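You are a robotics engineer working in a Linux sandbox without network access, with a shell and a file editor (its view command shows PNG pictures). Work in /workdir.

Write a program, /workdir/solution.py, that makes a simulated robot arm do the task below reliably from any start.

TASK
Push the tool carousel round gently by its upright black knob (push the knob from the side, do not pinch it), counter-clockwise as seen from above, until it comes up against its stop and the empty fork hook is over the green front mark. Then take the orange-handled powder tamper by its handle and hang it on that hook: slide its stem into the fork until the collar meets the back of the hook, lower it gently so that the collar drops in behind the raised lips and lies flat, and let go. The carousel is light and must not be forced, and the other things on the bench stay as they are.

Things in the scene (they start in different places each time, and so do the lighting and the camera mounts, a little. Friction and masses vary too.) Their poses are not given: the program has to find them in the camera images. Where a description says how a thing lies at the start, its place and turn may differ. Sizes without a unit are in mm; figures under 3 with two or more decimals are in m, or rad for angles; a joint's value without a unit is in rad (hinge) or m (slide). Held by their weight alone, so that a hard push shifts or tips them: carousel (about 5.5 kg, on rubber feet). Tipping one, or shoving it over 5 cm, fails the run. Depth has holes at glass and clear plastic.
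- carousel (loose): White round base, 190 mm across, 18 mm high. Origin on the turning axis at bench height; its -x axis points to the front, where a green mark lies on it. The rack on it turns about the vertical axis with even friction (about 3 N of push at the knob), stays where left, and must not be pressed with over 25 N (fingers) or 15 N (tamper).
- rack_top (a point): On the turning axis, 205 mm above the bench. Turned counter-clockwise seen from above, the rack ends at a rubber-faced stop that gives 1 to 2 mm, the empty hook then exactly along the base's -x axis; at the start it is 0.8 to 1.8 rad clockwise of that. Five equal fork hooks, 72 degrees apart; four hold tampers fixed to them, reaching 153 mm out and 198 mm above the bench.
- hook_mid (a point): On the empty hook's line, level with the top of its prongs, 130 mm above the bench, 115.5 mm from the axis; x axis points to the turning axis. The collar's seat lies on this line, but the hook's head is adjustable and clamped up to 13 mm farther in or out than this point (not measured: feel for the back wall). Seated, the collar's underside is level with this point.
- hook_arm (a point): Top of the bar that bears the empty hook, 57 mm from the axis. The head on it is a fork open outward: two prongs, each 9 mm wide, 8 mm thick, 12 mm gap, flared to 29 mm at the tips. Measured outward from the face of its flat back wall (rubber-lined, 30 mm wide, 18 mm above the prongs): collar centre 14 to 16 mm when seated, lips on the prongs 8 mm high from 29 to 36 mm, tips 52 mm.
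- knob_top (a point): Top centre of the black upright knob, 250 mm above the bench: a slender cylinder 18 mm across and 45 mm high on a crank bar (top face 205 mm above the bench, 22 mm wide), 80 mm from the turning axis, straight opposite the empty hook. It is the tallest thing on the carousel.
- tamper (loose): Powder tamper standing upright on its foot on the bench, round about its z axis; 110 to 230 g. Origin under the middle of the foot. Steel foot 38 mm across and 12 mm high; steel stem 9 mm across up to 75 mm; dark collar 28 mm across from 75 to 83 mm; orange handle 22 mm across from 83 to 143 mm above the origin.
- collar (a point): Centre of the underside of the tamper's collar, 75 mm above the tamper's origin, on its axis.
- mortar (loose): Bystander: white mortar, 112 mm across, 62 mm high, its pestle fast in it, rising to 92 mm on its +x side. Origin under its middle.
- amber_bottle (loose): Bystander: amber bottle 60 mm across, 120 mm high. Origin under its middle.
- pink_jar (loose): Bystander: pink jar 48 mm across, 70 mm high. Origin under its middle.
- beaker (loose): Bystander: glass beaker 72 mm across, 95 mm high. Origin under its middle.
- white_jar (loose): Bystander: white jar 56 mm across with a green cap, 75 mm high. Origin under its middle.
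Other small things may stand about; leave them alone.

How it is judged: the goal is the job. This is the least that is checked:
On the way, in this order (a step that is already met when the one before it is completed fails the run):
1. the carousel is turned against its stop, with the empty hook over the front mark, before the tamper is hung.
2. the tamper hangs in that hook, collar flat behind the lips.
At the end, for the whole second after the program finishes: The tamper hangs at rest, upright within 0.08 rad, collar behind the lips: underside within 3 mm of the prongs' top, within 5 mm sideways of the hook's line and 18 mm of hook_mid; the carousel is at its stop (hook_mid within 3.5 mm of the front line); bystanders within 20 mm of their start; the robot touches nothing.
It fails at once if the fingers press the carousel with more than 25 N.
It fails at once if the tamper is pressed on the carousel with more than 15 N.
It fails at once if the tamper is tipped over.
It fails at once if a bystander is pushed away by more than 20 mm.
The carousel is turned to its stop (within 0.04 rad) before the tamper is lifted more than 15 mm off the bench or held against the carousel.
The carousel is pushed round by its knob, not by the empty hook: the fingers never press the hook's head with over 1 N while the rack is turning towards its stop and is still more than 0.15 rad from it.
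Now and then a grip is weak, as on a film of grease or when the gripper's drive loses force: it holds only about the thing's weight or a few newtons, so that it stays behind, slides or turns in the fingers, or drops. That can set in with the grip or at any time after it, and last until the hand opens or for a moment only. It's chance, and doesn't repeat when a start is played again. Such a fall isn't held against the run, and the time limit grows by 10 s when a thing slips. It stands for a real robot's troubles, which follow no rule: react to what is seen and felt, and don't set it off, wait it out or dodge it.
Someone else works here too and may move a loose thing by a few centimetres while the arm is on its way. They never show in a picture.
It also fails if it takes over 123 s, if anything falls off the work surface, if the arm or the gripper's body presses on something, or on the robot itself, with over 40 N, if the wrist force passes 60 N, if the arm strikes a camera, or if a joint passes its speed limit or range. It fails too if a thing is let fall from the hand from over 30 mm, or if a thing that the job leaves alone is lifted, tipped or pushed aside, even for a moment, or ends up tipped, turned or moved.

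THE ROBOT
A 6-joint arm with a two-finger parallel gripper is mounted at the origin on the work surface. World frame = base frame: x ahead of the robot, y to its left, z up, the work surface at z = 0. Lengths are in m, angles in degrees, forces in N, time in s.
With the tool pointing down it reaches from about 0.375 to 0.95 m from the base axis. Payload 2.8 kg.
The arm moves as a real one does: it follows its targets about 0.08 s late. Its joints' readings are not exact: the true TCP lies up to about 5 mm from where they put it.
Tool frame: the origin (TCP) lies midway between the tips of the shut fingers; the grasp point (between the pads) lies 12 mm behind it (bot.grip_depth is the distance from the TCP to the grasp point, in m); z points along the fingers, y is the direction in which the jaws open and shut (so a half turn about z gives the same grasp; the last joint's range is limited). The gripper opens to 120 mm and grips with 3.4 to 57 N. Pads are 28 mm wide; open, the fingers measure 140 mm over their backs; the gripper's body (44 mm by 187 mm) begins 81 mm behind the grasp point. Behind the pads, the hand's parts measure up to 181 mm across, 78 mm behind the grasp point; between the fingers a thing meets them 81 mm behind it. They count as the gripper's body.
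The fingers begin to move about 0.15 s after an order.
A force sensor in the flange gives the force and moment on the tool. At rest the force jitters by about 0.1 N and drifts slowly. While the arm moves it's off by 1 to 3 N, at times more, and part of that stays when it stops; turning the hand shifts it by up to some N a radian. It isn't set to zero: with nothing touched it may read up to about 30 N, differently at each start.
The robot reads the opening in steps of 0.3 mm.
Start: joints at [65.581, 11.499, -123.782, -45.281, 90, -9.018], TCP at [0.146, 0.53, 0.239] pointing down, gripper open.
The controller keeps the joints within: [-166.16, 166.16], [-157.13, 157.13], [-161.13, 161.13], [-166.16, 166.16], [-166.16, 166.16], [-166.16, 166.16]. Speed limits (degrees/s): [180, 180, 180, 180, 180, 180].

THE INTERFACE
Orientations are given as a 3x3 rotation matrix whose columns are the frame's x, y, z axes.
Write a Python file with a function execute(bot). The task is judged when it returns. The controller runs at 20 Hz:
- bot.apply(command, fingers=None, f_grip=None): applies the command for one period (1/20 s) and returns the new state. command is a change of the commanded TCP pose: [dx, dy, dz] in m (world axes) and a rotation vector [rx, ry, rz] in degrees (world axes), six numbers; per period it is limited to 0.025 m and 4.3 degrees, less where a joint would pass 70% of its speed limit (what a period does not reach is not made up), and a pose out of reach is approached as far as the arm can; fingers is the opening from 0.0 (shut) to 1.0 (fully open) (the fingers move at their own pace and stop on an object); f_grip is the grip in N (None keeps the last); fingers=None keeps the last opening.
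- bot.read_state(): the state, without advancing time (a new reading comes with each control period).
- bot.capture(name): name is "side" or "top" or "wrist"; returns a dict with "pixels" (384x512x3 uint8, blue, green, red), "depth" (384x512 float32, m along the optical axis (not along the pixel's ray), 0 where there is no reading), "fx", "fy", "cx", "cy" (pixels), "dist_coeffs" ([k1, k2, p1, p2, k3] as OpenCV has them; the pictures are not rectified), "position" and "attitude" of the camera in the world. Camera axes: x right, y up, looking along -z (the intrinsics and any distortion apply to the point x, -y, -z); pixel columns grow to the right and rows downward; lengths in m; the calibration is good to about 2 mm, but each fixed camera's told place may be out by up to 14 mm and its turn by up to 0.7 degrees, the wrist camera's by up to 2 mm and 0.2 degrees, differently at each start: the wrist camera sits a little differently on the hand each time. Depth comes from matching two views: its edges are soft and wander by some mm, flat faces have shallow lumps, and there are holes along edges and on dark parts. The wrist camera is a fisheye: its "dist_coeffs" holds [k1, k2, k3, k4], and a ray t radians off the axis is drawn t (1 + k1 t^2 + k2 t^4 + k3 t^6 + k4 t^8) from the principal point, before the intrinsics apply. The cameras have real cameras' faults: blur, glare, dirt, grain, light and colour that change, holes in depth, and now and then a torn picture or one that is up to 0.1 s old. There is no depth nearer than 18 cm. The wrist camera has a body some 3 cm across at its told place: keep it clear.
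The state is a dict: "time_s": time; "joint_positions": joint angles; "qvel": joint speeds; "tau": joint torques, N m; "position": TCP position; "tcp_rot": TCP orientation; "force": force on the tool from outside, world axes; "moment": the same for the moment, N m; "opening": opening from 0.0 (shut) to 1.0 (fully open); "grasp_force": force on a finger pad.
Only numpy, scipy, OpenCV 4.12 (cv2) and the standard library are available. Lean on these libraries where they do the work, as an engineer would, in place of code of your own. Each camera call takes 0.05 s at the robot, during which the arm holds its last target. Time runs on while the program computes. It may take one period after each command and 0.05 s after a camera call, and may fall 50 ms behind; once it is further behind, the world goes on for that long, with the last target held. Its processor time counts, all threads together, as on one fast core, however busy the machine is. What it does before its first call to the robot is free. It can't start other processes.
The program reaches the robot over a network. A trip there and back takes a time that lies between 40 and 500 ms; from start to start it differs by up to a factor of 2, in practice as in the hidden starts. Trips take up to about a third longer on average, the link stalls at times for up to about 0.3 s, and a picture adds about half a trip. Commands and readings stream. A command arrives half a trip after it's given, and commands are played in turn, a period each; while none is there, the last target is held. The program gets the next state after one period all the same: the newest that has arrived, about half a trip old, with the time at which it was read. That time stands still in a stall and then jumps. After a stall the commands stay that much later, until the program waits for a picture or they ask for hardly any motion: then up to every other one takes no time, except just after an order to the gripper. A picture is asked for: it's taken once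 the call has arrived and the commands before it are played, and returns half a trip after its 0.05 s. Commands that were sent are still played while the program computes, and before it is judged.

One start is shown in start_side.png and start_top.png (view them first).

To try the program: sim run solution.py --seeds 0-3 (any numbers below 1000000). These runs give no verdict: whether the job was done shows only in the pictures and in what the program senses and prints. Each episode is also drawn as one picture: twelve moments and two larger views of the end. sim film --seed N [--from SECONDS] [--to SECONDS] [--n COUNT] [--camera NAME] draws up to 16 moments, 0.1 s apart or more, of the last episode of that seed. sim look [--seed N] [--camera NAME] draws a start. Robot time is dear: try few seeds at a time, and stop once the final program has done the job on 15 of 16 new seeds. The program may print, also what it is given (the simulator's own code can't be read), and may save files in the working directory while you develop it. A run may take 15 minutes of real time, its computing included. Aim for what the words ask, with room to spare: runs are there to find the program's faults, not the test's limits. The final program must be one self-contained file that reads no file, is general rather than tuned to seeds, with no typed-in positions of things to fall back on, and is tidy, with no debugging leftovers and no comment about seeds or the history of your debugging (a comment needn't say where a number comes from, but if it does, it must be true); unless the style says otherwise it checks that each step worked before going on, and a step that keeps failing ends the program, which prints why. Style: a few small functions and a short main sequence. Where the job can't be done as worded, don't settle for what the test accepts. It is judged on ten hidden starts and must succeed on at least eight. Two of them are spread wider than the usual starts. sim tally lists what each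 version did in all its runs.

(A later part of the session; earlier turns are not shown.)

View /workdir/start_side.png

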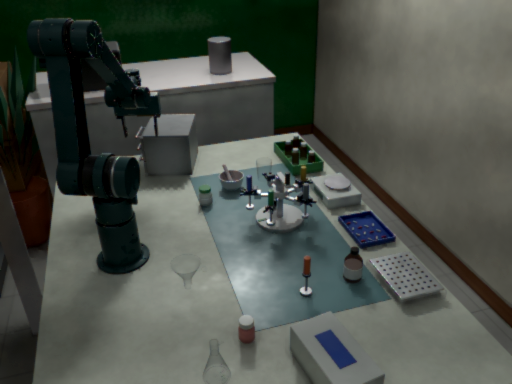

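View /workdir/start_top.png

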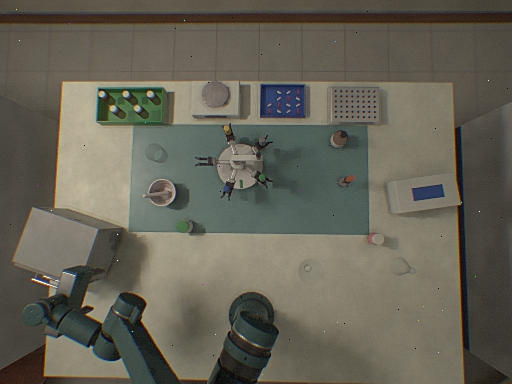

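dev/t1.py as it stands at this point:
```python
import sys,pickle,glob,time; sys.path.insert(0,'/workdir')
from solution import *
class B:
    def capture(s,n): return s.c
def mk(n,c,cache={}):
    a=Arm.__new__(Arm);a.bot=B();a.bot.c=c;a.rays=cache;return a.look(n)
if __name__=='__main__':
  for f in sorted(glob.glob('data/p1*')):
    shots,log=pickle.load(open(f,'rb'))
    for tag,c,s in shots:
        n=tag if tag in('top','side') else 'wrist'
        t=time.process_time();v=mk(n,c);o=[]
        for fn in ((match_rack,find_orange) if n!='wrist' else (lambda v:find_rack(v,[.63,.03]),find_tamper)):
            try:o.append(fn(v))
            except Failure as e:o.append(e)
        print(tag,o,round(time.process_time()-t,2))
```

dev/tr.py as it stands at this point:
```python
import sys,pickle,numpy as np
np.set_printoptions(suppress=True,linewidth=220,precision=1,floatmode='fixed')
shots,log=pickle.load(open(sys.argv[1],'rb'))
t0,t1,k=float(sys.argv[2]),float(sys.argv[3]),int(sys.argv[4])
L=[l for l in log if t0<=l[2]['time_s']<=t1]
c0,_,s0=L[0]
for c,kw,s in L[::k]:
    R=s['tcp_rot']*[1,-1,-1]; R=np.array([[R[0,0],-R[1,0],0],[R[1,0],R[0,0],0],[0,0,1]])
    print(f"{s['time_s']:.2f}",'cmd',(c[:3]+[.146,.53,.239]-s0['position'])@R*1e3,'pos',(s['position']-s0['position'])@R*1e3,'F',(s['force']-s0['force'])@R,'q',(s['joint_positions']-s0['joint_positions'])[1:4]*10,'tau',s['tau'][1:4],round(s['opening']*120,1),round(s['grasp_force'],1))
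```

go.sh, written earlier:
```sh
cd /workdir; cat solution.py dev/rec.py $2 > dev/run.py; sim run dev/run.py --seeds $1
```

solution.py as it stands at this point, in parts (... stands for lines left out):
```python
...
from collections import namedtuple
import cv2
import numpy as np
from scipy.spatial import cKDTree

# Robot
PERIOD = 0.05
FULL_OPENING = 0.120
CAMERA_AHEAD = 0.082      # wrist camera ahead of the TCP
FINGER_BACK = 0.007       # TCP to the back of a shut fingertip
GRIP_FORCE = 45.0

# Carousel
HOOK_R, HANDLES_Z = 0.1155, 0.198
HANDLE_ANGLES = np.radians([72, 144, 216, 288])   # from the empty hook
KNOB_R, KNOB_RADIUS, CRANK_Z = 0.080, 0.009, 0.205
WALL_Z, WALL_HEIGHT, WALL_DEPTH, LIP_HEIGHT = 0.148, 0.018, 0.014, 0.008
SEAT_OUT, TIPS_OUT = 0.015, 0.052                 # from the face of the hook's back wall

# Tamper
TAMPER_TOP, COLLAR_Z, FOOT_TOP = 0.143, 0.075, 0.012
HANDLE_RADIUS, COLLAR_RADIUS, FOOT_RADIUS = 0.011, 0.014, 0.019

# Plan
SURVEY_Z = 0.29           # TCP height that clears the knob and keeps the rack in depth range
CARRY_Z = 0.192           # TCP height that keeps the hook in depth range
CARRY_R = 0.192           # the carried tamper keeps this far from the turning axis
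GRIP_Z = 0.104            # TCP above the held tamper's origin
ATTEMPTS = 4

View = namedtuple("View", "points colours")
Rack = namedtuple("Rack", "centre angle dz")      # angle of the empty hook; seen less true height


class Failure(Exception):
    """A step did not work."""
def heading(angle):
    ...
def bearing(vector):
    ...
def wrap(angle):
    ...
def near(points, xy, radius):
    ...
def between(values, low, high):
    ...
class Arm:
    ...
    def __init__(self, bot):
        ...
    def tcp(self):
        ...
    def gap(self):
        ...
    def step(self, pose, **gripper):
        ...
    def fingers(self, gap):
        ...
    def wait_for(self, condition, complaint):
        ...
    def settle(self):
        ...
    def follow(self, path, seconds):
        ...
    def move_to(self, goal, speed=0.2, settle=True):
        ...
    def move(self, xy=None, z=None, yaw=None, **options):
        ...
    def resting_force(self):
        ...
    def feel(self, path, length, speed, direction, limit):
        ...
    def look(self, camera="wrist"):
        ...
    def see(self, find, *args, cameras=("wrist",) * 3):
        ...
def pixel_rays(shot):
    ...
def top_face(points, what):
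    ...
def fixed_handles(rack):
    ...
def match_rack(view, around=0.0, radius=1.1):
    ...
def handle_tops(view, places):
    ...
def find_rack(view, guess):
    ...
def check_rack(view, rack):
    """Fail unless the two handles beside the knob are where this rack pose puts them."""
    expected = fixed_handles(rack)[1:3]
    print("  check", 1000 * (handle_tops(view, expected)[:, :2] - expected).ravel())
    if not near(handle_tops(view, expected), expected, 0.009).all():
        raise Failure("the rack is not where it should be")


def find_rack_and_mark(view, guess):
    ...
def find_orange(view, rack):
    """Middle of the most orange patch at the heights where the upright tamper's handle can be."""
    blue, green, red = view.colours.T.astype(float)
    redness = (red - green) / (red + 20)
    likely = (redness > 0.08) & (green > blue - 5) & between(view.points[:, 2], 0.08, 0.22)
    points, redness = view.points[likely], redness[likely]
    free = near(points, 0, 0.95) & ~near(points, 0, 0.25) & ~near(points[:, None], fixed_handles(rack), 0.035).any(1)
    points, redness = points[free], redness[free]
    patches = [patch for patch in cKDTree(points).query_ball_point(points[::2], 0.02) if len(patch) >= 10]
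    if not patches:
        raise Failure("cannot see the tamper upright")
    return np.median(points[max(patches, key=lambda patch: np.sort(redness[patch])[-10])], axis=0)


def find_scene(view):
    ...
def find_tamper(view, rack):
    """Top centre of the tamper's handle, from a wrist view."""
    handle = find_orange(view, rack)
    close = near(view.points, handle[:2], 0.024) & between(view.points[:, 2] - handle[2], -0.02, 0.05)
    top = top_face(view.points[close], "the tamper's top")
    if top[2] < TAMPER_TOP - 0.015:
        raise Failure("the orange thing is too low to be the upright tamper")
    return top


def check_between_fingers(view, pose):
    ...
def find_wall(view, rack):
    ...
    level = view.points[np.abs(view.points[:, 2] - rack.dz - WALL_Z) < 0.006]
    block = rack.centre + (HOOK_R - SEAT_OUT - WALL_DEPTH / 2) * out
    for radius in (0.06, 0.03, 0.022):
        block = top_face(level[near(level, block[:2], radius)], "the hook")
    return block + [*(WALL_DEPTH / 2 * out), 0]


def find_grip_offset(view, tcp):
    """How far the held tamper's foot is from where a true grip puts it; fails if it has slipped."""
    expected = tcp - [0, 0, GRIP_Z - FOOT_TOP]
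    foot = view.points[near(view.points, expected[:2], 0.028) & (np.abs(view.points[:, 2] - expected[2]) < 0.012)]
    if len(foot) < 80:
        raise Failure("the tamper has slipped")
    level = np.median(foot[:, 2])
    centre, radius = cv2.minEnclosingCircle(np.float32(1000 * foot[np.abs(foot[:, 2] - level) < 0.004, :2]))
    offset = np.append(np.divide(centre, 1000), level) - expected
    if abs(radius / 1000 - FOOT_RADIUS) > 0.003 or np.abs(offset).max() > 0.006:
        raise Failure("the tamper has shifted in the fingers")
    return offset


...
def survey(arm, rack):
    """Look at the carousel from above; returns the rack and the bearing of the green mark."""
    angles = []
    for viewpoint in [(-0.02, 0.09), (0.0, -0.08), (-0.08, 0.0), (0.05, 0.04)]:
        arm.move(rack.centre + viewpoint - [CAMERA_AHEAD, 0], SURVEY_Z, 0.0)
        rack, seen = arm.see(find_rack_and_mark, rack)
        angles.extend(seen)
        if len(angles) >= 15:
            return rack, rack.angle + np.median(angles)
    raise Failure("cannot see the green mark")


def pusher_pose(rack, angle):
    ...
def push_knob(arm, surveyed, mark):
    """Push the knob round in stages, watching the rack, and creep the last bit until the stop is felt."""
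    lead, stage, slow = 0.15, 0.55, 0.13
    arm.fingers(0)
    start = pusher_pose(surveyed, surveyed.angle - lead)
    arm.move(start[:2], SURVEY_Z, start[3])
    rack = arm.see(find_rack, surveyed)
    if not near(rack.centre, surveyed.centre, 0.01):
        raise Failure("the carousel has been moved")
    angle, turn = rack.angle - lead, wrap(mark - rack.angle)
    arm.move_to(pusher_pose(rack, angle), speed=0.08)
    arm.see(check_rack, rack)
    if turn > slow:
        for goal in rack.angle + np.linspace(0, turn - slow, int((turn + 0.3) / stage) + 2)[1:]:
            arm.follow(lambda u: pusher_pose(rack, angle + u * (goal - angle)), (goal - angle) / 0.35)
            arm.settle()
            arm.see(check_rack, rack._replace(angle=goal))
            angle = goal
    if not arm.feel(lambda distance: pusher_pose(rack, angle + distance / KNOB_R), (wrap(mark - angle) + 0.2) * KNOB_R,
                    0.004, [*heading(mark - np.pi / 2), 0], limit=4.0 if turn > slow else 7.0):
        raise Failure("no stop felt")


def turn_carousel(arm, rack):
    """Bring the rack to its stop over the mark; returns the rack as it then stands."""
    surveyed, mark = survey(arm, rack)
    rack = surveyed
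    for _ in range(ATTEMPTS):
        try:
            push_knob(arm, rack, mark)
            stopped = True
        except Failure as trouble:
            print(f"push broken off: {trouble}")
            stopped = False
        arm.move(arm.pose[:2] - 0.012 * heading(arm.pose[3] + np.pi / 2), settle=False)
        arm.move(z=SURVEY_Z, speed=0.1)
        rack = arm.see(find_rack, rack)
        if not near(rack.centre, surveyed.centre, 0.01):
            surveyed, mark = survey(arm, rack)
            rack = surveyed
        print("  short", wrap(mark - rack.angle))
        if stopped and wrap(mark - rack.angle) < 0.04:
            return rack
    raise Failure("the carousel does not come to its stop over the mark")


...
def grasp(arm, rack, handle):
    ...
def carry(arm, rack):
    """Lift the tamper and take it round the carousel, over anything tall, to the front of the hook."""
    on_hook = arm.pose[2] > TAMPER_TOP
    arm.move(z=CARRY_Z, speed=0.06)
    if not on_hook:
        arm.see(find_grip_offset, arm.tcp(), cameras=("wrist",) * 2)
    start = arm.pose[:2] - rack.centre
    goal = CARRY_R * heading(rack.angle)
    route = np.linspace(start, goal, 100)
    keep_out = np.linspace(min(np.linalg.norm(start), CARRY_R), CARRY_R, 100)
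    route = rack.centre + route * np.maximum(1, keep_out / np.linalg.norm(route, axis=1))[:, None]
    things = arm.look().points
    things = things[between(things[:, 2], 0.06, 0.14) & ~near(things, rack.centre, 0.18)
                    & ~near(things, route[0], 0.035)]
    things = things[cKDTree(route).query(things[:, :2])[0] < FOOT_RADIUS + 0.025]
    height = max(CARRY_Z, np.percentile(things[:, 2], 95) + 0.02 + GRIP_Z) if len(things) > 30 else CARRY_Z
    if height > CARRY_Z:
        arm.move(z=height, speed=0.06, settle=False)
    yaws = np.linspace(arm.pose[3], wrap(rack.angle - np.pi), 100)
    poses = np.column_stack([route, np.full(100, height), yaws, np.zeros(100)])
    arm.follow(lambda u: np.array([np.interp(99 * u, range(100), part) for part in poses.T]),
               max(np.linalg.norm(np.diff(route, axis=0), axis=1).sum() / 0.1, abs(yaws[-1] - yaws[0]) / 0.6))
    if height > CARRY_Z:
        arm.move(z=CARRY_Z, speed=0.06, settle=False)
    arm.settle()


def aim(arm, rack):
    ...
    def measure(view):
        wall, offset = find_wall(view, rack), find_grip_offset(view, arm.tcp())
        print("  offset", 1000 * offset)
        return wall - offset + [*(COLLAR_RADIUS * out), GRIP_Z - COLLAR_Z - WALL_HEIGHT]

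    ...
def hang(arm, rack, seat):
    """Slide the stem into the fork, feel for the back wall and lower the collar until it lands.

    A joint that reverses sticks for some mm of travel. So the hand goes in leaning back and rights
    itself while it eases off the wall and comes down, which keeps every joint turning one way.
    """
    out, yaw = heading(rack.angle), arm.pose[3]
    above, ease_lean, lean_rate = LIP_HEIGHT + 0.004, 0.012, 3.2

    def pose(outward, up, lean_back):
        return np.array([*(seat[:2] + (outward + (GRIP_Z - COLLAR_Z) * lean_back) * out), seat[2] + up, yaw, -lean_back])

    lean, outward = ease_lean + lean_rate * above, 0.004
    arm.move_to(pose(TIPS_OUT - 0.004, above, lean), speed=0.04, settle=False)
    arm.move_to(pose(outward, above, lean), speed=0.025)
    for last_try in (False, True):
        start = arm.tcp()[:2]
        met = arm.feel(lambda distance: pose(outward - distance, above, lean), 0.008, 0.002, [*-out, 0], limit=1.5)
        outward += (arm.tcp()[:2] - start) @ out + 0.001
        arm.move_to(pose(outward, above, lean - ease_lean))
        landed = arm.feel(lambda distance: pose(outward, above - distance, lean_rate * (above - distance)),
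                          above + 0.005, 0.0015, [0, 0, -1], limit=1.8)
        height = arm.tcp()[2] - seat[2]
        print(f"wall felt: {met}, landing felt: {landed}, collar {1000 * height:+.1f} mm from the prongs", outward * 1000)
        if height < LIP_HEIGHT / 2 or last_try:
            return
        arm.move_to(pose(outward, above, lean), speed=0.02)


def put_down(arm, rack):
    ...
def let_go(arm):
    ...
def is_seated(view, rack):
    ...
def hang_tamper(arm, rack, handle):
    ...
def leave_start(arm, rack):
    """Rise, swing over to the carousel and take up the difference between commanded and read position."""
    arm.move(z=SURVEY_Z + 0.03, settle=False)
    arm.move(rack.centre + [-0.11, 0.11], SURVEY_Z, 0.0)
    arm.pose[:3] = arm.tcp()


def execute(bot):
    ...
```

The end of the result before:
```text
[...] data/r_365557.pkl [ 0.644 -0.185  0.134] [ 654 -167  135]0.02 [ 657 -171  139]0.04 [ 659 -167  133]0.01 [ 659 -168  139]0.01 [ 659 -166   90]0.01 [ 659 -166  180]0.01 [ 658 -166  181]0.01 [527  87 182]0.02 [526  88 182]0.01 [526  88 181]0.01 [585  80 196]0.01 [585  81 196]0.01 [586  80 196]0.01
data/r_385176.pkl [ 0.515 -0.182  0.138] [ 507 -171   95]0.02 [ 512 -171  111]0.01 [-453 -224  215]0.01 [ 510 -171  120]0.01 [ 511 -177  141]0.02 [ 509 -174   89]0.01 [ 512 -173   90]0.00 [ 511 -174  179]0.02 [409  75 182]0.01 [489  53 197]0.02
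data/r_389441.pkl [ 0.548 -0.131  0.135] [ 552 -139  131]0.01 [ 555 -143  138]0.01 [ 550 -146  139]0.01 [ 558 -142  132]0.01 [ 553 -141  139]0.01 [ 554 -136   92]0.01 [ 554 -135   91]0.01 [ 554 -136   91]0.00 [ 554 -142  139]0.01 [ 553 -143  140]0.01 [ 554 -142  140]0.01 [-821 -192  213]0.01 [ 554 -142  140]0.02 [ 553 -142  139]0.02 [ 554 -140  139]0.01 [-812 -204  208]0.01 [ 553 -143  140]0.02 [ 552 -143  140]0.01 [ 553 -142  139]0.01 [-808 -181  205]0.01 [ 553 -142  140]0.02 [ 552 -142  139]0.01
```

```bash
cd /workdir; python3 - <<'E'
s=open('solution.py').read()
def rep(a,b):
    global s
    assert a in s,a
    s=s.replace(a,b)
rep("& ~near(points, 0, 0.25) &","& (points[:, 0] > 0.15) &")
rep('''    handle = find_orange(view, rack)
    close = near(view.points, handle[:2], 0.024) & between(view.points[:, 2] - handle[2], -0.02, 0.05)
    top = top_face(view.points[close], "the tamper's top")
''','''    top = find_orange(view, rack)
    level = view.points[between(view.points[:, 2] - top[2], -0.02, 0.065)]
    for radius in (0.024, 0.017):
        top = top_face(level[near(level, top[:2], radius)], "the tamper's top")
''')
rep("ATTEMPTS = 4\n","VIEWPOINTS = [(-0.10, 0.09), (-0.08, -0.08), (-0.16, 0.0), (-0.03, 0.04)]   # TCP from the turning axis\nATTEMPTS = 4\n")
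rep("in [(-0.02, 0.09), (0.0, -0.08), (-0.08, 0.0), (0.05, 0.04)]:","in VIEWPOINTS:")
rep("viewpoint - [CAMERA_AHEAD, 0]","viewpoint")
rep("rack.centre + [-0.11, 0.11]","rack.centre + VIEWPOINTS[0]")
rep("CAMERA_AHEAD = 0.082      # wrist camera ahead of the TCP\n","")
open('solution.py','w').write(s)
E
bash dev/go.sh 11,16,28 2>&1 | tail -90
```

```text
seed 11: ran (68.79 s, 0.12 s of it while the program computed)
  peaks (forces smoothed over 0.04 s; joint_speed as a share of its limit): {'wrist_N': 12.89, 'joint_speed': 0.54}
  printed:
       [survey 4.2-7.6 dF 3.5 pad 0.0 at [ 0.441 -0.076  0.29   0.     0.   ]]
      check [ 0.555 -0.567 -1.815 -0.304]
      check [ 4.079 -2.146  1.176  1.61 ]
      check [ 5.695 -0.697  0.846  3.272]
      check [ 5.536  1.43  -1.048  4.375]
      check [ 3.762  2.804 -2.453  2.924]
       [push_knob 7.6-26.9 dF 9.0 pad 3.8 at [ 0.598 -0.029  0.22  -0.247  0.   ]]
      short -0.01412954984039061
       [grasp 28.9-37.2 dF 3.8 pad 44.9 at [ 0.365 -0.294  0.101  1.044  0.   ]]
       [carry 37.2-44.4 dF 2.9 pad 44.9 at [ 0.338  0.052  0.192 -0.248  0.   ]]
      offset [-0.555 -0.205  0.316]
      offset [ 0.257 -0.493  0.115]
       [aim 44.4-44.4 dF 0.0 pad 0.0 at [ 0.338  0.052  0.192 -0.248  0.   ]]
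    wall felt: True, landing felt: True, collar +0.5 mm from the prongs -1.4016353280354512
       [hang 44.4-63.3 dF 5.5 pad 44.9 at [ 0.423  0.027  0.156 -0.248  0.001]]
       [let_go 63.3-65.9 dF 5.2 pad 44.9 at [ 0.423  0.027  0.29  -0.248  0.   ]]
    top off [ 2.482 -0.695  0.009]
    knocked -0.002997831574923282
    done: the tamper hangs in the hook and the carousel is at its stop
    data/r_364528.pkl shots 19 first 0.35
seed 16: ran (78.96 s, 0.3 s of it while the program computed)
  peaks (forces smoothed over 0.04 s; joint_speed as a share of its limit): {'wrist_N': 14.41, 'joint_speed': 0.48}; upsets: ['carousel was moved 20 mm at 10.7 s']
  printed:
       [survey 4.6-5.8 dF 1.3 pad 0.0 at [0.581 0.151 0.29  0.    0.   ]]
      check [17.575 -3.612 15.767 -4.253]
      check [17.621 -3.859 15.981 -3.821]
      check [17.165 -3.698 16.373 -3.9  ]
       [push_knob 5.8-11.5 dF 5.0 pad 0.0 at [ 0.688 -0.008  0.221 -1.416  0.   ]]
    push broken off: the rack is not where it should be
       [survey 15.4-18.5 dF 4.3 pad 0.0 at [0.61 0.16 0.29 0.   0.  ]]
      short 1.1881138404757507
      check [ 1.259  0.341 -0.919  0.005]
      check [4.706 1.142 0.058 3.664]
      check [ 4.963  3.629 -1.692  4.848]
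      check [ 1.824  4.172 -2.474  3.126]
       [push_knob 18.5-35.3 dF 12.1 pad 4.1 at [ 0.79   0.049  0.221 -0.055  0.   ]]
      short 0.010910088735573975
       [grasp 37.3-46.0 dF 5.0 pad 46.8 at [ 0.658 -0.174  0.102  1.319  0.   ]]
       [carry 46.0-53.2 dF 4.2 pad 45.0 at [ 0.519  0.087  0.192 -0.086  0.   ]]
      offset [-0.445  1.135  1.314]
      offset [2.689 0.076 1.198]
      offset [ 2.559 -0.315  1.072]
       [aim 53.2-53.2 dF 0.0 pad 0.0 at [ 0.519  0.087  0.192 -0.086  0.   ]]
    wall felt: False, landing felt: True, collar +0.5 mm from the prongs -3.0863795607790196
       [hang 53.2-72.8 dF 1.6 pad 45.0 at [ 0.583  0.078  0.156 -0.086  0.   ]]
       [let_go 72.8-75.5 dF 4.5 pad 45.0 at [ 0.583  0.078  0.29  -0.086  0.   ]]
    top off [ 2.202 -1.667 -0.362]
    knocked -0.0025891703079952144
    done: the tamper hangs in the hook and the carousel is at its stop
    data/r_365557.pkl shots 24 first 0.35
seed 28: ran (62.29 s, 0.22 s of it while the program computed)
  peaks (forces smoothed over 0.04 s; joint_speed as a share of its limit): {'wrist_N': 9.7, 'joint_speed': 0.45}
  printed:
       [survey 4.2-7.3 dF 2.4 pad 0.0 at [ 0.566 -0.063  0.29   0.     0.   ]]
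      check [ 1.422 -0.69   0.171  0.455]
      check [ 5.218 -0.865  2.548  1.711]
      check [5.164 1.276 2.097 1.89 ]
      check [4.862 2.772 2.601 1.864]
      check [3.679 4.58  2.473 2.243]
       [push_knob 7.3-25.7 dF 9.1 pad 3.4 at [ 0.721 -0.02   0.22  -0.205  0.   ]]
      short -0.00616233072587935
       [grasp 27.6-34.9 dF 2.3 pad 45.1 at [ 0.552 -0.143  0.1    0.962  0.   ]]
       [carry 34.9-40.6 dF 3.9 pad 45.0 at [ 0.463  0.06   0.192 -0.238  0.   ]]
      offset [-1.347  1.536 -1.801]
      offset [-1.595  1.763 -1.719]
       [aim 40.6-40.6 dF 0.0 pad 0.0 at [ 0.463  0.06   0.192 -0.238  0.   ]]
    wall felt: True, landing felt: True, collar +0.3 mm from the prongs 0.4263208939607891
       [hang 40.6-57.4 dF 3.3 pad 45.0 at [ 0.533  0.041  0.158 -0.238  0.002]]
       [let_go 57.4-59.8 dF 2.8 pad 45.0 at [ 0.533  0.041  0.29  -0.238  0.   ]]
    top off [ 2.51  -1.526 -0.406]
    knocked 0.001832605417608768
    done: the tamper hangs in the hook and the carousel is at its stop
    data/r_389441.pkl shots 19 first 0.25
seed 11 drawn, picture: /workdir/pics/film_12_11.png
seed 16 drawn, picture: /workdir/pics/film_12_16.png
seed 28 drawn, picture: /workdir/pics/film_12_28.png
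3 run
```

```bash
cd /workdir; python3 - <<'E'
import sys,pickle; sys.path.insert(0,'/workdir/dev')
from t1 import *
np.set_printoptions(precision=1,suppress=True)
for f in sorted(glob.glob('data/r_*')):
    shots,log=pickle.load(open(f,'rb'))
    for n,c,s in shots:
        if s['grasp_force']<30 or s['position'][2]<.18: continue
        v=mk(n,c);e=s['position']-[0,0,.092];yaw=bearing(s['tcp_rot'][:,0])
        foot=v.points[near(v.points,e[:2],.028)&(abs(v.points[:,2]-e[2])<.012)]
        lv=np.median(foot[:,2]);q=foot[abs(foot[:,2]-lv)<.004,:2]-e[:2]
        R=np.array([heading(yaw),heading(yaw+np.pi/2)]);q=q@R.T*1e3
        cc,r=cv2.minEnclosingCircle(np.float32(q));o=[]
        for p in (95,98):
            u=heading(np.linspace(-1.9,1.9,13));h=np.percentile(q@u,p,axis=0)
            o.append(np.linalg.lstsq(np.c_[u.T,np.ones(13)],h,rcond=None)[0])
        print(f,round(s['time_s']),len(q),np.array([*cc,r]),*o)
E
python3 dev/tr.py data/r_364528.pkl 48 64 5 | cut -c1-78
```

```text
data/r_356887.pkl 41 206 [-0.5  0.6 18.7] [ 0.7  1.1 14.9] [ 0.7  1.1 16.1]
data/r_356887.pkl 48 206 [-0.7  0.6 18.8] [ 1.1  1.  14.5] [ 1.   1.  15.9]
data/r_364528.pkl 40 211 [-0.6  0.2 19. ] [ 0.3 -0.3 15.2] [ 0.  -0.2 16.6]
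data/r_364528.pkl 40 213 [-0.5  0.1 18.4] [ 0.3 -0.1 15. ] [ 0.4 -0.2 16.2]
data/r_364528.pkl 45 206 [-0.8 -0.4 18.5] [ 0.  -0.3 15. ] [ 0.1 -0.4 16.1]
data/r_364528.pkl 45 205 [ 0.  -0.5 18. ] [ 0.5 -0.5 14.9] [ 0.7 -0.5 16. ]
data/r_365557.pkl 49 193 [-1.1  0.8 18.6] [ 0.7  0.6 14.5] [ 0.3  0.4 15.9]
data/r_365557.pkl 49 196 [ 0.4  0.  17.8] [ 0.9  0.6 14.5] [ 0.7  0.4 15.7]
data/r_365557.pkl 54 192 [-0.6  1.1 18.3] [ 0.7  0.7 14.5] [ 0.2  0.7 16. ]
data/r_365557.pkl 54 195 [ 2.6  0.3 21.2] [ 1.   0.2 14.2] [ 0.6  0.2 15.6]
data/r_365557.pkl 55 191 [ 2.5 -0.1 21. ] [ 1.2  0.4 14.4] [ 1.1  0.1 15.7]
data/r_385176.pkl 39 216 [-0.4  0.4 18.6] [ 0.8  0.2 15. ] [ 0.4  0.1 16.5]
data/r_385176.pkl 44 220 [-1.   0.4 19. ] [-0.2  0.9 15.6] [-0.3  0.8 17.1]
data/r_389441.pkl 37 210 [-1.4  0.6 19.1] [ 0.3  0.4 14.8] [-0.2  0.4 16.3]
data/r_389441.pkl 38 217 [-1.9  0.2 19.1] [-0.6  0.4 15.2] [-1.1  0.3 16.9]
data/r_389441.pkl 41 206 [-1.7  1.  18.8] [-0.4  0.8 14.8] [-0.8  0.9 16.3]
data/r_389441.pkl 41 201 [-2.   1.1 19. ] [-1.   1.  15.2] [-1.   0.8 16.2]
48.07 cmd [11.1 -0.2  0.5] pos [0.0 0.0 0.0] F [0.0 0.0 0.0] q [0.0 0.0 0.0] t
48.32 cmd [12.7 -0.2  0.5] pos [ 7.5 -0.0 -0.1] F [ 0.2 -0.2  0.8] q [ 7.2 10.
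48.56 cmd [12.7 -0.2  0.5] pos [12.0 -0.1 -0.1] F [ 0.2 -0.1  0.5] q [11.4 17.
48.83 cmd [12.7 -0.2  0.5] pos [12.7 -0.0 -0.1] F [ 0.4 -0.2  0.6] q [12.1 18.
49.08 cmd [12.7 -0.2  0.5] pos [12.7 -0.0 -0.1] F [ 0.2 -0.2  0.7] q [12.1 18.
49.31 cmd [13.0 -0.2  0.5] pos [12.7 -0.0 -0.1] F [0.3 0.4 0.8] q [12.1 18.1  
49.57 cmd [13.5 -0.2  0.5] pos [12.7 -0.0 -0.1] F [0.2 0.0 0.6] q [12.1 18.1  
49.82 cmd [14.0 -0.2  0.5] pos [13.6  0.1  0.4] F [-0.3  0.2  0.5] q [12.3 19.
50.01 cmd [14.4 -0.2  0.5] pos [13.5  0.1 -0.2] F [0.3 0.1 0.6] q [13.1 19.5  
50.32 cmd [14.9 -0.2  0.5] pos [14.4 -0.2  0.0] F [ 0.7 -0.4  0.6] q [13.5 20.
50.52 cmd [15.3 -0.2  0.5] pos [14.7 -0.2  0.1] F [ 0.6 -0.1  0.8] q [13.8 20.
50.80 cmd [15.8 -0.2  0.5] pos [15.1 -0.1 -0.1] F [ 0.2 -0.5 -0.1] q [14.3 21.
51.05 cmd [16.3 -0.2  0.5] pos [15.5 -0.1 -0.0] F [ 0.3 -0.2  0.1] q [14.7 22.
51.24 cmd [16.7 -0.2  0.5] pos [16.0 -0.0  0.1] F [ 0.1 -0.2  0.4] q [15.0 22.
51.57 cmd [17.2 -0.2  0.5] pos [16.4  0.2 -0.1] F [-0.0 -0.7  0.3] q [15.6 23.
51.82 cmd [17.7 -0.2  0.5] pos [16.9  0.2 -0.0] F [ 0.2 -0.3  0.4] q [16.0 24.
52.02 cmd [18.1 -0.2  0.5] pos [17.5 -0.0  0.1] F [ 0.3 -0.2  0.4] q [16.4 24.
52.31 cmd [18.6 -0.2  0.5] pos [17.8 -0.0 -0.1] F [0.4 0.0 0.4] q [16.9 25.5  
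52.57 cmd [19.1 -0.2  0.5] pos [18.3  0.0 -0.0] F [0.3 0.1 0.1] q [17.3 26.1  
52.74 cmd [19.6 -0.2  0.5] pos [18.7  0.1  0.0] F [ 0.4 -0.0  0.3] q [17.6 26.
53.07 cmd [20.1 -0.2  0.5] pos [18.9  0.1 -0.3] F [-0.8 -0.1  0.5] q [18.3 27.
53.30 cmd [20.2 -0.2  0.5] pos [19.1  0.2 -0.5] F [-2.4 -0.6  0.7] q [18.7 27.
53.57 cmd [19.0 -0.2  0.5] pos [19.4  0.2 -0.7] F [-5.1 -0.1  1.1] q [19.2 28.
53.80 cmd [18.5 -0.2  0.5] pos [19.4 -0.0 -1.2] F [-3.3  0.5  1.1] q [19.2 29.
54.02 cmd [18.5 -0.2  0.5] pos [19.3 -0.1 -1.5] F [-1.3  0.3  0.8] q [19.2 30.
54.32 cmd [18.5 -0.2  0.5] pos [19.0 -0.3  0.0] F [0.6 0.1 0.2] q [14.4 31.9 2
54.58 cmd [18.5 -0.2  0.5] pos [18.9 -0.1  0.2] F [ 0.3 -0.0  0.1] q [13.9 31.
54.83 cmd [18.5 -0.2  0.5] pos [18.9 -0.1  0.2] F [ 0.3 -0.2  0.3] q [13.8 31.
55.07 cmd [18.5 -0.2  0.2] pos [18.9  0.1  0.2] F [0.8 0.0 0.3] q [13.8 31.9 2
55.31 cmd [18.5 -0.2 -0.2] pos [18.8  0.0  0.2] F [0.6 0.1 0.2] q [13.8 31.9 2
55.55 cmd [18.6 -0.2 -0.5] pos [18.7  0.0  0.0] F [0.7 0.3 0.6] q [13.8 31.9 2
55.82 cmd [18.6 -0.2 -0.9] pos [18.5 -0.0 -0.1] F [1.0 0.3 0.2] q [13.8 31.9 2
56.06 cmd [18.6 -0.2 -1.2] pos [18.3 -0.0 -0.3] F [ 0.9 -0.3  0.2] q [13.8 31.
56.32 cmd [18.7 -0.2 -1.6] pos [18.7  0.2 -1.1] F [ 1.0 -0.0  0.3] q [15.6 33.
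56.58 cmd [18.7 -0.2 -2.0] pos [18.6  0.2 -1.9] F [ 0.8 -0.4  0.5] q [16.7 33.
56.82 cmd [18.7 -0.2 -2.4] pos [18.6  0.2 -2.3] F [0.8 0.0 0.9] q [17.5 33.9 2
57.04 cmd [18.8 -0.2 -2.7] pos [18.7  0.2 -2.6] F [ 0.8 -0.3  0.9] q [18.0 34.
57.33 cmd [18.8 -0.2 -3.1] pos [18.7  0.2 -3.1] F [ 0.8 -0.2  1.0] q [18.7 34.
57.49 cmd [18.8 -0.2 -3.4] pos [18.7  0.2 -3.3] F [0.6 0.0 0.7] q [19.1 34.9 2
57.81 cmd [18.9 -0.2 -3.8] pos [18.8 -0.0 -3.8] F [0.4 0.1 0.7] q [19.9 35.4 2
58.06 cmd [18.9 -0.2 -4.2] pos [18.9  0.0 -4.1] F [0.5 0.3 0.5] q [20.4 35.7 2
58.31 cmd [18.9 -0.2 -4.5] pos [18.9 -0.0 -4.5] F [0.8 0.5 0.6] q [21.0 36.1 3
58.55 cmd [19.0 -0.2 -4.9] pos [18.9 -0.0 -4.8] F [1.2 0.2 0.7] q [21.5 36.4 3
58.77 cmd [19.0 -0.2 -5.3] pos [19.0 -0.0 -5.2] F [ 0.9 -0.1  0.8] q [22.2 36.
59.05 cmd [19.1 -0.2 -5.7] pos [19.0  0.1 -5.5] F [ 0.7 -0.2  0.9] q [22.7 37.
59.32 cmd [19.1 -0.2 -6.0] pos [19.0  0.1 -6.0] F [ 0.9 -0.4  1.1] q [23.4 37.
59.54 cmd [19.1 -0.2 -6.4] pos [19.0  0.1 -6.3] F [ 0.6 -0.4  0.5] q [24.0 38.
59.76 cmd [19.1 -0.2 -6.7] pos [19.0  0.1 -6.7] F [0.7 0.2 0.9] q [24.5 38.4 3
60.08 cmd [19.2 -0.2 -7.1] pos [19.2 -0.1 -7.1] F [ 0.9 -0.4  1.0] q [25.3 38.
60.33 cmd [19.2 -0.2 -7.5] pos [19.2  0.0 -7.4] F [0.5 0.4 0.6] q [25.8 39.2 3
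60.58 cmd [19.3 -0.2 -7.8] pos [19.2  0.0 -7.8] F [0.5 0.2 1.1] q [26.4 39.6 3
60.79 cmd [19.3 -0.2 -8.2] pos [19.2 -0.0 -8.2] F [ 1.0 -0.0  0.7] q [27.0 40.
61.07 cmd [19.3 -0.2 -8.6] pos [19.3 -0.0 -8.6] F [0.5 0.1 0.7] q [27.6 40.4 3
61.32 cmd [19.4 -0.2 -9.0] pos [19.3  0.0 -8.9] F [0.9 0.1 1.0] q [28.1 40.7 3
61.54 cmd [19.4 -0.2 -9.3] pos [19.3  0.2 -9.3] F [0.9 0.3 1.0] q [28.8 41.2 3
61.81 cmd [19.4 -0.2 -9.7] pos [19.3  0.2 -9.7] F [0.5 0.2 1.0] q [29.5 41.6 3
62.07 cmd [ 19.5  -0.2 -10.1] pos [ 19.4   0.2 -10.1] F [ 0.6 -0.1  1.3] q [30
62.31 cmd [ 19.5  -0.2 -10.5] pos [ 19.4   0.2 -10.4] F [0.7 0.2 0.9] q [30.6 
62.57 cmd [ 19.5  -0.2 -10.8] pos [ 19.5  -0.0 -10.8] F [0.9 0.4 1.1] q [31.3 
62.77 cmd [ 19.6  -0.2 -11.2] pos [ 19.5  -0.0 -11.1] F [1.0 0.5 0.6] q [31.8 
63.05 cmd [ 19.6  -0.2 -11.6] pos [ 19.6  -0.0 -11.5] F [0.9 0.1 0.8] q [32.4 
63.28 cmd [ 19.6  -0.2 -12.0] pos [ 19.9   0.0 -11.6] F [ 0.5 -0.1  2.2] q [32
63.57 cmd [ 19.6  -0.2 -12.0] pos [ 20.2   0.0 -11.7] F [-0.8 -0.0  6.6] q [33
63.82 cmd [ 19.6  -0.2 -12.0] pos [ 20.1   0.1 -12.1] F [0.9 0.2 2.2] q [33.9
```

```bash
cd /workdir; python3 - <<'E'
s=open('solution.py').read()
def rep(a,b):
    global s
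    assert a in s,a
    s=s.replace(a,b)
i=s.index("    centre, radius = cv2.minEnc");j=s.index('        raise Failure("the tamper has shifted')
s=s[:i]+'''    sides = heading(pose[3] + np.linspace(-1.9, 1.9, 13))     # the rim that the handle does not hide
    reach = np.percentile((foot[np.abs(foot[:, 2] - level) < 0.004, :2] - expected[:2]) @ sides, 98, axis=0)
    x, y, radius = np.linalg.lstsq(np.column_stack([*sides, np.ones(13)]), reach, rcond=None)[0]
    offset = np.array([x, y, level - expected[2]])
    if not between(radius / FOOT_RADIUS, 0.7, 1.05) or np.abs(offset).max() > 0.006:
'''+s[j:]
rep("def find_grip_offset(view, tcp):","def find_grip_offset(view, tcp, yaw):")
rep("heading(pose[3] + np.linspace(-1.9","heading(yaw + np.linspace(-1.9")
rep("find_grip_offset, arm.tcp(),","find_grip_offset, arm.tcp(), arm.pose[3],")
rep("find_grip_offset(view, arm.tcp())","find_grip_offset(view, arm.tcp(), arm.pose[3])")
rep("0.148, 0.018, 0.014, 0.008","0.148, 0.018, 0.012, 0.008")
rep("FINGER_BACK = 0.007","FINGER_BACK = 0.009")
rep("0.004, [*heading(mark","0.003, [*heading(mark")
rep("wrap(mark - rack.angle) < 0.04","wrap(mark - rack.angle) < 0.06")
rep("lean_rate * above, 0.004","lean_rate * above, 0.0035")
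rep("lean), 0.008, 0.002,","lean), 0.009, 0.002,")
rep("@ out + 0.001\n","@ out + 0.0013\n")
rep('''    print("  check", 1000 * (handle_tops(view, expected)[:, :2] - expected).ravel())
''','''    print("  check", 1000 * np.linalg.norm(handle_tops(view, expected)[:, :2] - expected, axis=1), end="")
''')
open('solution.py','w').write(s)
E
rm data/r_*; bash dev/go.sh 30-37 2>&1 | grep -v drawn | cut -c1-220
```

```text
seed 30: ran (63.53 s, 0.28 s of it while the program computed)
  peaks (forces smoothed over 0.04 s; joint_speed as a share of its limit): {'wrist_N': 8.72, 'joint_speed': 0.3}
  printed:
       [survey 4.5-5.6 dF 1.1 pad 0.0 at [0.534 0.068 0.29  0.    0.   ]]
      check [0.865 2.072]  check [2.288 1.751]  check [3.292 2.478]  check [2.521 2.488]   [push_knob 5.6-21.7 dF 8.0 pad 3.5 at [ 0.726 -0.027  0.219  0.068  0.   ]]
      short 0.002828144861442894
       [grasp 23.6-32.0 dF 3.2 pad 45.0 at [ 0.396 -0.221  0.101  0.685  0.   ]]
       [carry 32.0-37.7 dF 2.3 pad 45.0 at [ 0.453 -0.022  0.192  0.04   0.   ]]
      offset [-0.428  0.894  0.37 ]
      offset [-0.084  0.894  0.366]
       [aim 37.7-37.7 dF 0.0 pad 0.0 at [ 0.453 -0.022  0.192  0.04   0.   ]]
    wall felt: True, landing felt: True, collar +8.6 mm from the prongs 0.3949846775125622
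    wall felt: True, landing felt: True, collar +10.7 mm from the prongs 0.5312749672414232
       [hang 37.7-58.1 dF 8.8 pad 45.0 at [ 0.538 -0.022  0.163  0.04  -0.022]]
       [let_go 58.1-60.6 dF 8.5 pad 45.0 at [ 0.538 -0.022  0.29   0.04   0.   ]]
    top off [ 0.104 -1.687 -0.02 ]
    knocked 0.005541840662155018
    done: the tamper hangs in the hook and the carousel is at its stop
    data/r_371886.pkl shots 17 first 0.275
seed 31: ran (24.17 s, 0.17 s of it while the program computed)
  peaks (forces smoothed over 0.04 s; joint_speed as a share of its limit): {'wrist_N': 2.99, 'joint_speed': 0.32}; upsets: ['carousel was moved 18 mm at 10.3 s']
  printed:
       [survey 4.7-5.8 dF 1.6 pad 0.0 at [0.577 0.02  0.29  0.    0.   ]]
      check [16.387 15.752]  check [16.697 15.842]  check [16.407 15.964]   [push_knob 5.8-10.7 dF 3.2 pad 0.0 at [ 0.664 -0.158  0.221 -1.3    0.   ]]
    push broken off: the rack is not where it should be
       [survey 13.7-21.6 dF 6.1 pad 0.0 at [ 0.63  -0.019  0.29   0.     0.   ]]
    stopped: cannot see a hanging handle
    data/r_377284.pkl shots 13 first 0.25
seed 32: ran (63.4 s, 0.12 s of it while the program computed)
  peaks (forces smoothed over 0.04 s; joint_speed as a share of its limit): {'wrist_N': 9.47, 'joint_speed': 0.43}
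  printed:
       [survey 4.0-5.2 dF 1.0 pad 0.0 at [0.57  0.216 0.29  0.    0.   ]]
      check [1.309 1.988]  check [1.764 0.874]  check [2.743 0.719]  check [1.999 1.291]   [push_knob 5.2-22.1 dF 7.6 pad 3.3 at [ 0.752  0.079  0.222 -0.053  0.   ]]
      short -0.009998892154851724
       [grasp 24.1-32.6 dF 4.5 pad 46.8 at [ 0.54  -0.327  0.102  1.25   0.   ]]
       [carry 32.6-40.5 dF 3.3 pad 45.0 at [ 0.483  0.121  0.192 -0.091  0.   ]]
      offset [0.338 0.129 1.195]
      offset [0.184 0.266 1.34 ]
       [aim 40.5-40.5 dF 0.0 pad 0.0 at [ 0.483  0.121  0.192 -0.091  0.   ]]
    wall felt: True, landing felt: True, collar +0.8 mm from the prongs -0.6811222521930361
       [hang 40.5-58.1 dF 4.4 pad 45.0 at [ 0.571  0.111  0.156 -0.091 -0.001]]
       [let_go 58.1-60.7 dF 3.8 pad 45.0 at [ 0.571  0.111  0.29  -0.091  0.   ]]
    top off [ 0.283 -1.907 -0.022]
    knocked 0.00922779487144787
    done: the tamper hangs in the hook and the carousel is at its stop
    data/r_387388.pkl shots 17 first 0.3
seed 33: ran (30.42 s, 0.12 s of it while the program computed)
  peaks (forces smoothed over 0.04 s; joint_speed as a share of its limit): {'wrist_N': 11.1, 'joint_speed': 0.32}
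  printed:
       [survey 4.5-5.7 dF 1.0 pad 0.0 at [0.572 0.142 0.29  0.    0.   ]]
      check [1.558 1.459]  check [2.289 0.7  ]  check [2.582 1.295]  check [2.421 3.966]   [push_knob 5.7-25.5 dF 10.1 pad 4.5 at [ 0.756  0.029  0.22  -0.036  0.   ]]
    stopped: cannot see a hanging handle
    data/r_392219.pkl shots 10 first 0.325
seed 34: ran (56.13 s, 0.31 s of it while the program computed)
  peaks (forces smoothed over 0.04 s; joint_speed as a share of its limit): {'wrist_N': 18.41, 'joint_speed': 0.56}
  printed:
       [survey 3.5-4.7 dF 1.1 pad 0.0 at [0.372 0.188 0.29  0.    0.   ]]
      check [1.267 1.3  ]  check [3.614 1.912]  check [4.843 3.426]  check [2.836 1.894]   [push_knob 4.7-21.0 dF 8.7 pad 3.6 at [0.556 0.1   0.222 0.09  0.   ]]
      short 0.0013004603972905926
       [grasp 22.8-30.6 dF 4.3 pad 45.0 at [ 0.465 -0.26   0.102  1.544  0.   ]]
       [carry 30.6-37.9 dF 2.8 pad 45.0 at [0.283 0.099 0.192 0.066 0.   ]]
      offset [-0.46   0.978  0.387]
      offset [0.113 0.914 0.514]
       [aim 37.9-37.9 dF 0.0 pad 0.0 at [0.283 0.099 0.192 0.066 0.   ]]
    wall felt: True, landing felt: True, collar +17.4 mm from the prongs 3.1303227564968674
    wall felt: True, landing felt: True, collar +17.3 mm from the prongs 4.219647830291765
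       [hang 37.9-51.2 dF 19.7 pad 45.0 at [ 0.362  0.101  0.168  0.066 -0.032]]
       [let_go 51.2-53.6 dF 10.6 pad 45.0 at [0.362 0.101 0.29  0.066 0.   ]]
    top off [ 1.546 -0.168  0.016]
    knocked -0.003451001461131309
    done: the tamper hangs in the hook and the carousel is at its stop
    data/r_365666.pkl shots 17 first 0.2083
seed 35: ran (75.55 s, 0.38 s of it while the program computed)
  peaks (forces smoothed over 0.04 s; joint_speed as a share of its limit): {'wrist_N': 9.09, 'joint_speed': 0.4}; upsets: ['carousel was moved 22 mm at 12.0 s']
  printed:
       [survey 4.8-7.9 dF 3.9 pad 0.0 at [ 0.608 -0.115  0.29   0.     0.   ]]
      check [18.258 18.102]  check [18.145 18.778]  check [17.798 18.442]   [push_knob 7.9-13.0 dF 3.0 pad 0.0 at [ 0.668 -0.115  0.219 -1.634  0.   ]]
    push broken off: the rack is not where it should be
       [survey 16.4-21.4 dF 4.9 pad 0.0 at [ 0.612 -0.137  0.29   0.     0.   ]]
      short 1.672592019408576
      check [0.715 2.396]  check [1.27  0.771]  check [1.632 1.178]  check [2.433 1.933]  check [1.812 1.628]   [push_knob 21.4-41.2 dF 8.0 pad 3.2 at [ 0.777 -0.056  0.219  0.25   0.   ]]
      short -0.03269344436038146
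       [grasp 43.2-50.5 dF 3.5 pad 45.0 at [ 0.574 -0.264  0.1    1.024  0.   ]]
       [carry 50.5-55.7 dF 3.5 pad 45.0 at [ 0.508 -0.1    0.192  0.22   0.   ]]
      offset [-0.627  0.205  0.754]
      offset [0.315 0.46  0.775]
       [aim 55.7-55.7 dF 0.0 pad 0.0 at [ 0.508 -0.1    0.192  0.22   0.   ]]
    wall felt: True, landing felt: True, collar +3.8 mm from the prongs 0.827702198801301
       [hang 55.7-70.1 dF 6.2 pad 45.0 at [ 0.57  -0.088  0.158  0.22  -0.01 ]]
       [let_go 70.1-72.7 dF 3.4 pad 45.0 at [ 0.57  -0.088  0.29   0.22   0.   ]]
    top off [-0.435 -1.614 -0.269]
    knocked 0.0005870637464786554
    done: the tamper hangs in the hook and the carousel is at its stop
    data/r_388693.pkl shots 26 first 0.3083
seed 36: ran (62.43 s, 0.17 s of it while the program computed)
  peaks (forces smoothed over 0.04 s; joint_speed as a share of its limit): {'wrist_N': 8.45, 'joint_speed': 0.49}
  printed:
       [survey 3.9-5.0 dF 1.2 pad 0.0 at [0.537 0.207 0.29  0.    0.   ]]
      check [0.802 2.187]  check [1.783 1.011]  check [2.443 0.664]  check [1.664 2.21 ]   [push_knob 5.0-21.7 dF 8.1 pad 3.5 at [ 0.722  0.105  0.22  -0.004  0.   ]]
      short -0.008959770800945233
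       [grasp 23.8-31.7 dF 3.8 pad 44.9 at [ 0.608 -0.297  0.1    1.463  0.   ]]
       [carry 31.7-40.0 dF 3.9 pad 44.9 at [ 0.453  0.134  0.192 -0.049  0.   ]]
      offset [1.112 0.061 0.611]
      offset [ 1.225 -0.082  0.611]
       [aim 40.0-40.0 dF 0.0 pad 0.0 at [ 0.453  0.134  0.192 -0.049  0.   ]]
    wall felt: True, landing felt: True, collar +0.6 mm from the prongs -0.8720633122398179
       [hang 40.0-57.5 dF 4.6 pad 44.9 at [ 0.528  0.129  0.155 -0.049  0.001]]
       [let_go 57.5-59.9 dF 3.5 pad 44.9 at [ 0.528  0.129  0.29  -0.049  0.   ]]
    top off [ 0.196 -1.056  0.166]
    knocked 0.004740748931586047
    done: the tamper hangs in the hook and the carousel is at its stop
    data/r_390924.pkl shots 17 first 0.2583
seed 37: ran (11.46 s, 0.12 s of it while the program computed)
  peaks (forces smoothed over 0.04 s; joint_speed as a share of its limit): {'wrist_N': 2.22, 'joint_speed': 0.23}
  printed:
       [survey 4.8-8.2 dF 2.0 pad 0.0 at [ 0.555 -0.134  0.29   0.     0.   ]]
    stopped: the picture does not fit the rack
    data/r_376294.pkl shots 5 first 0.3667
8 run
```

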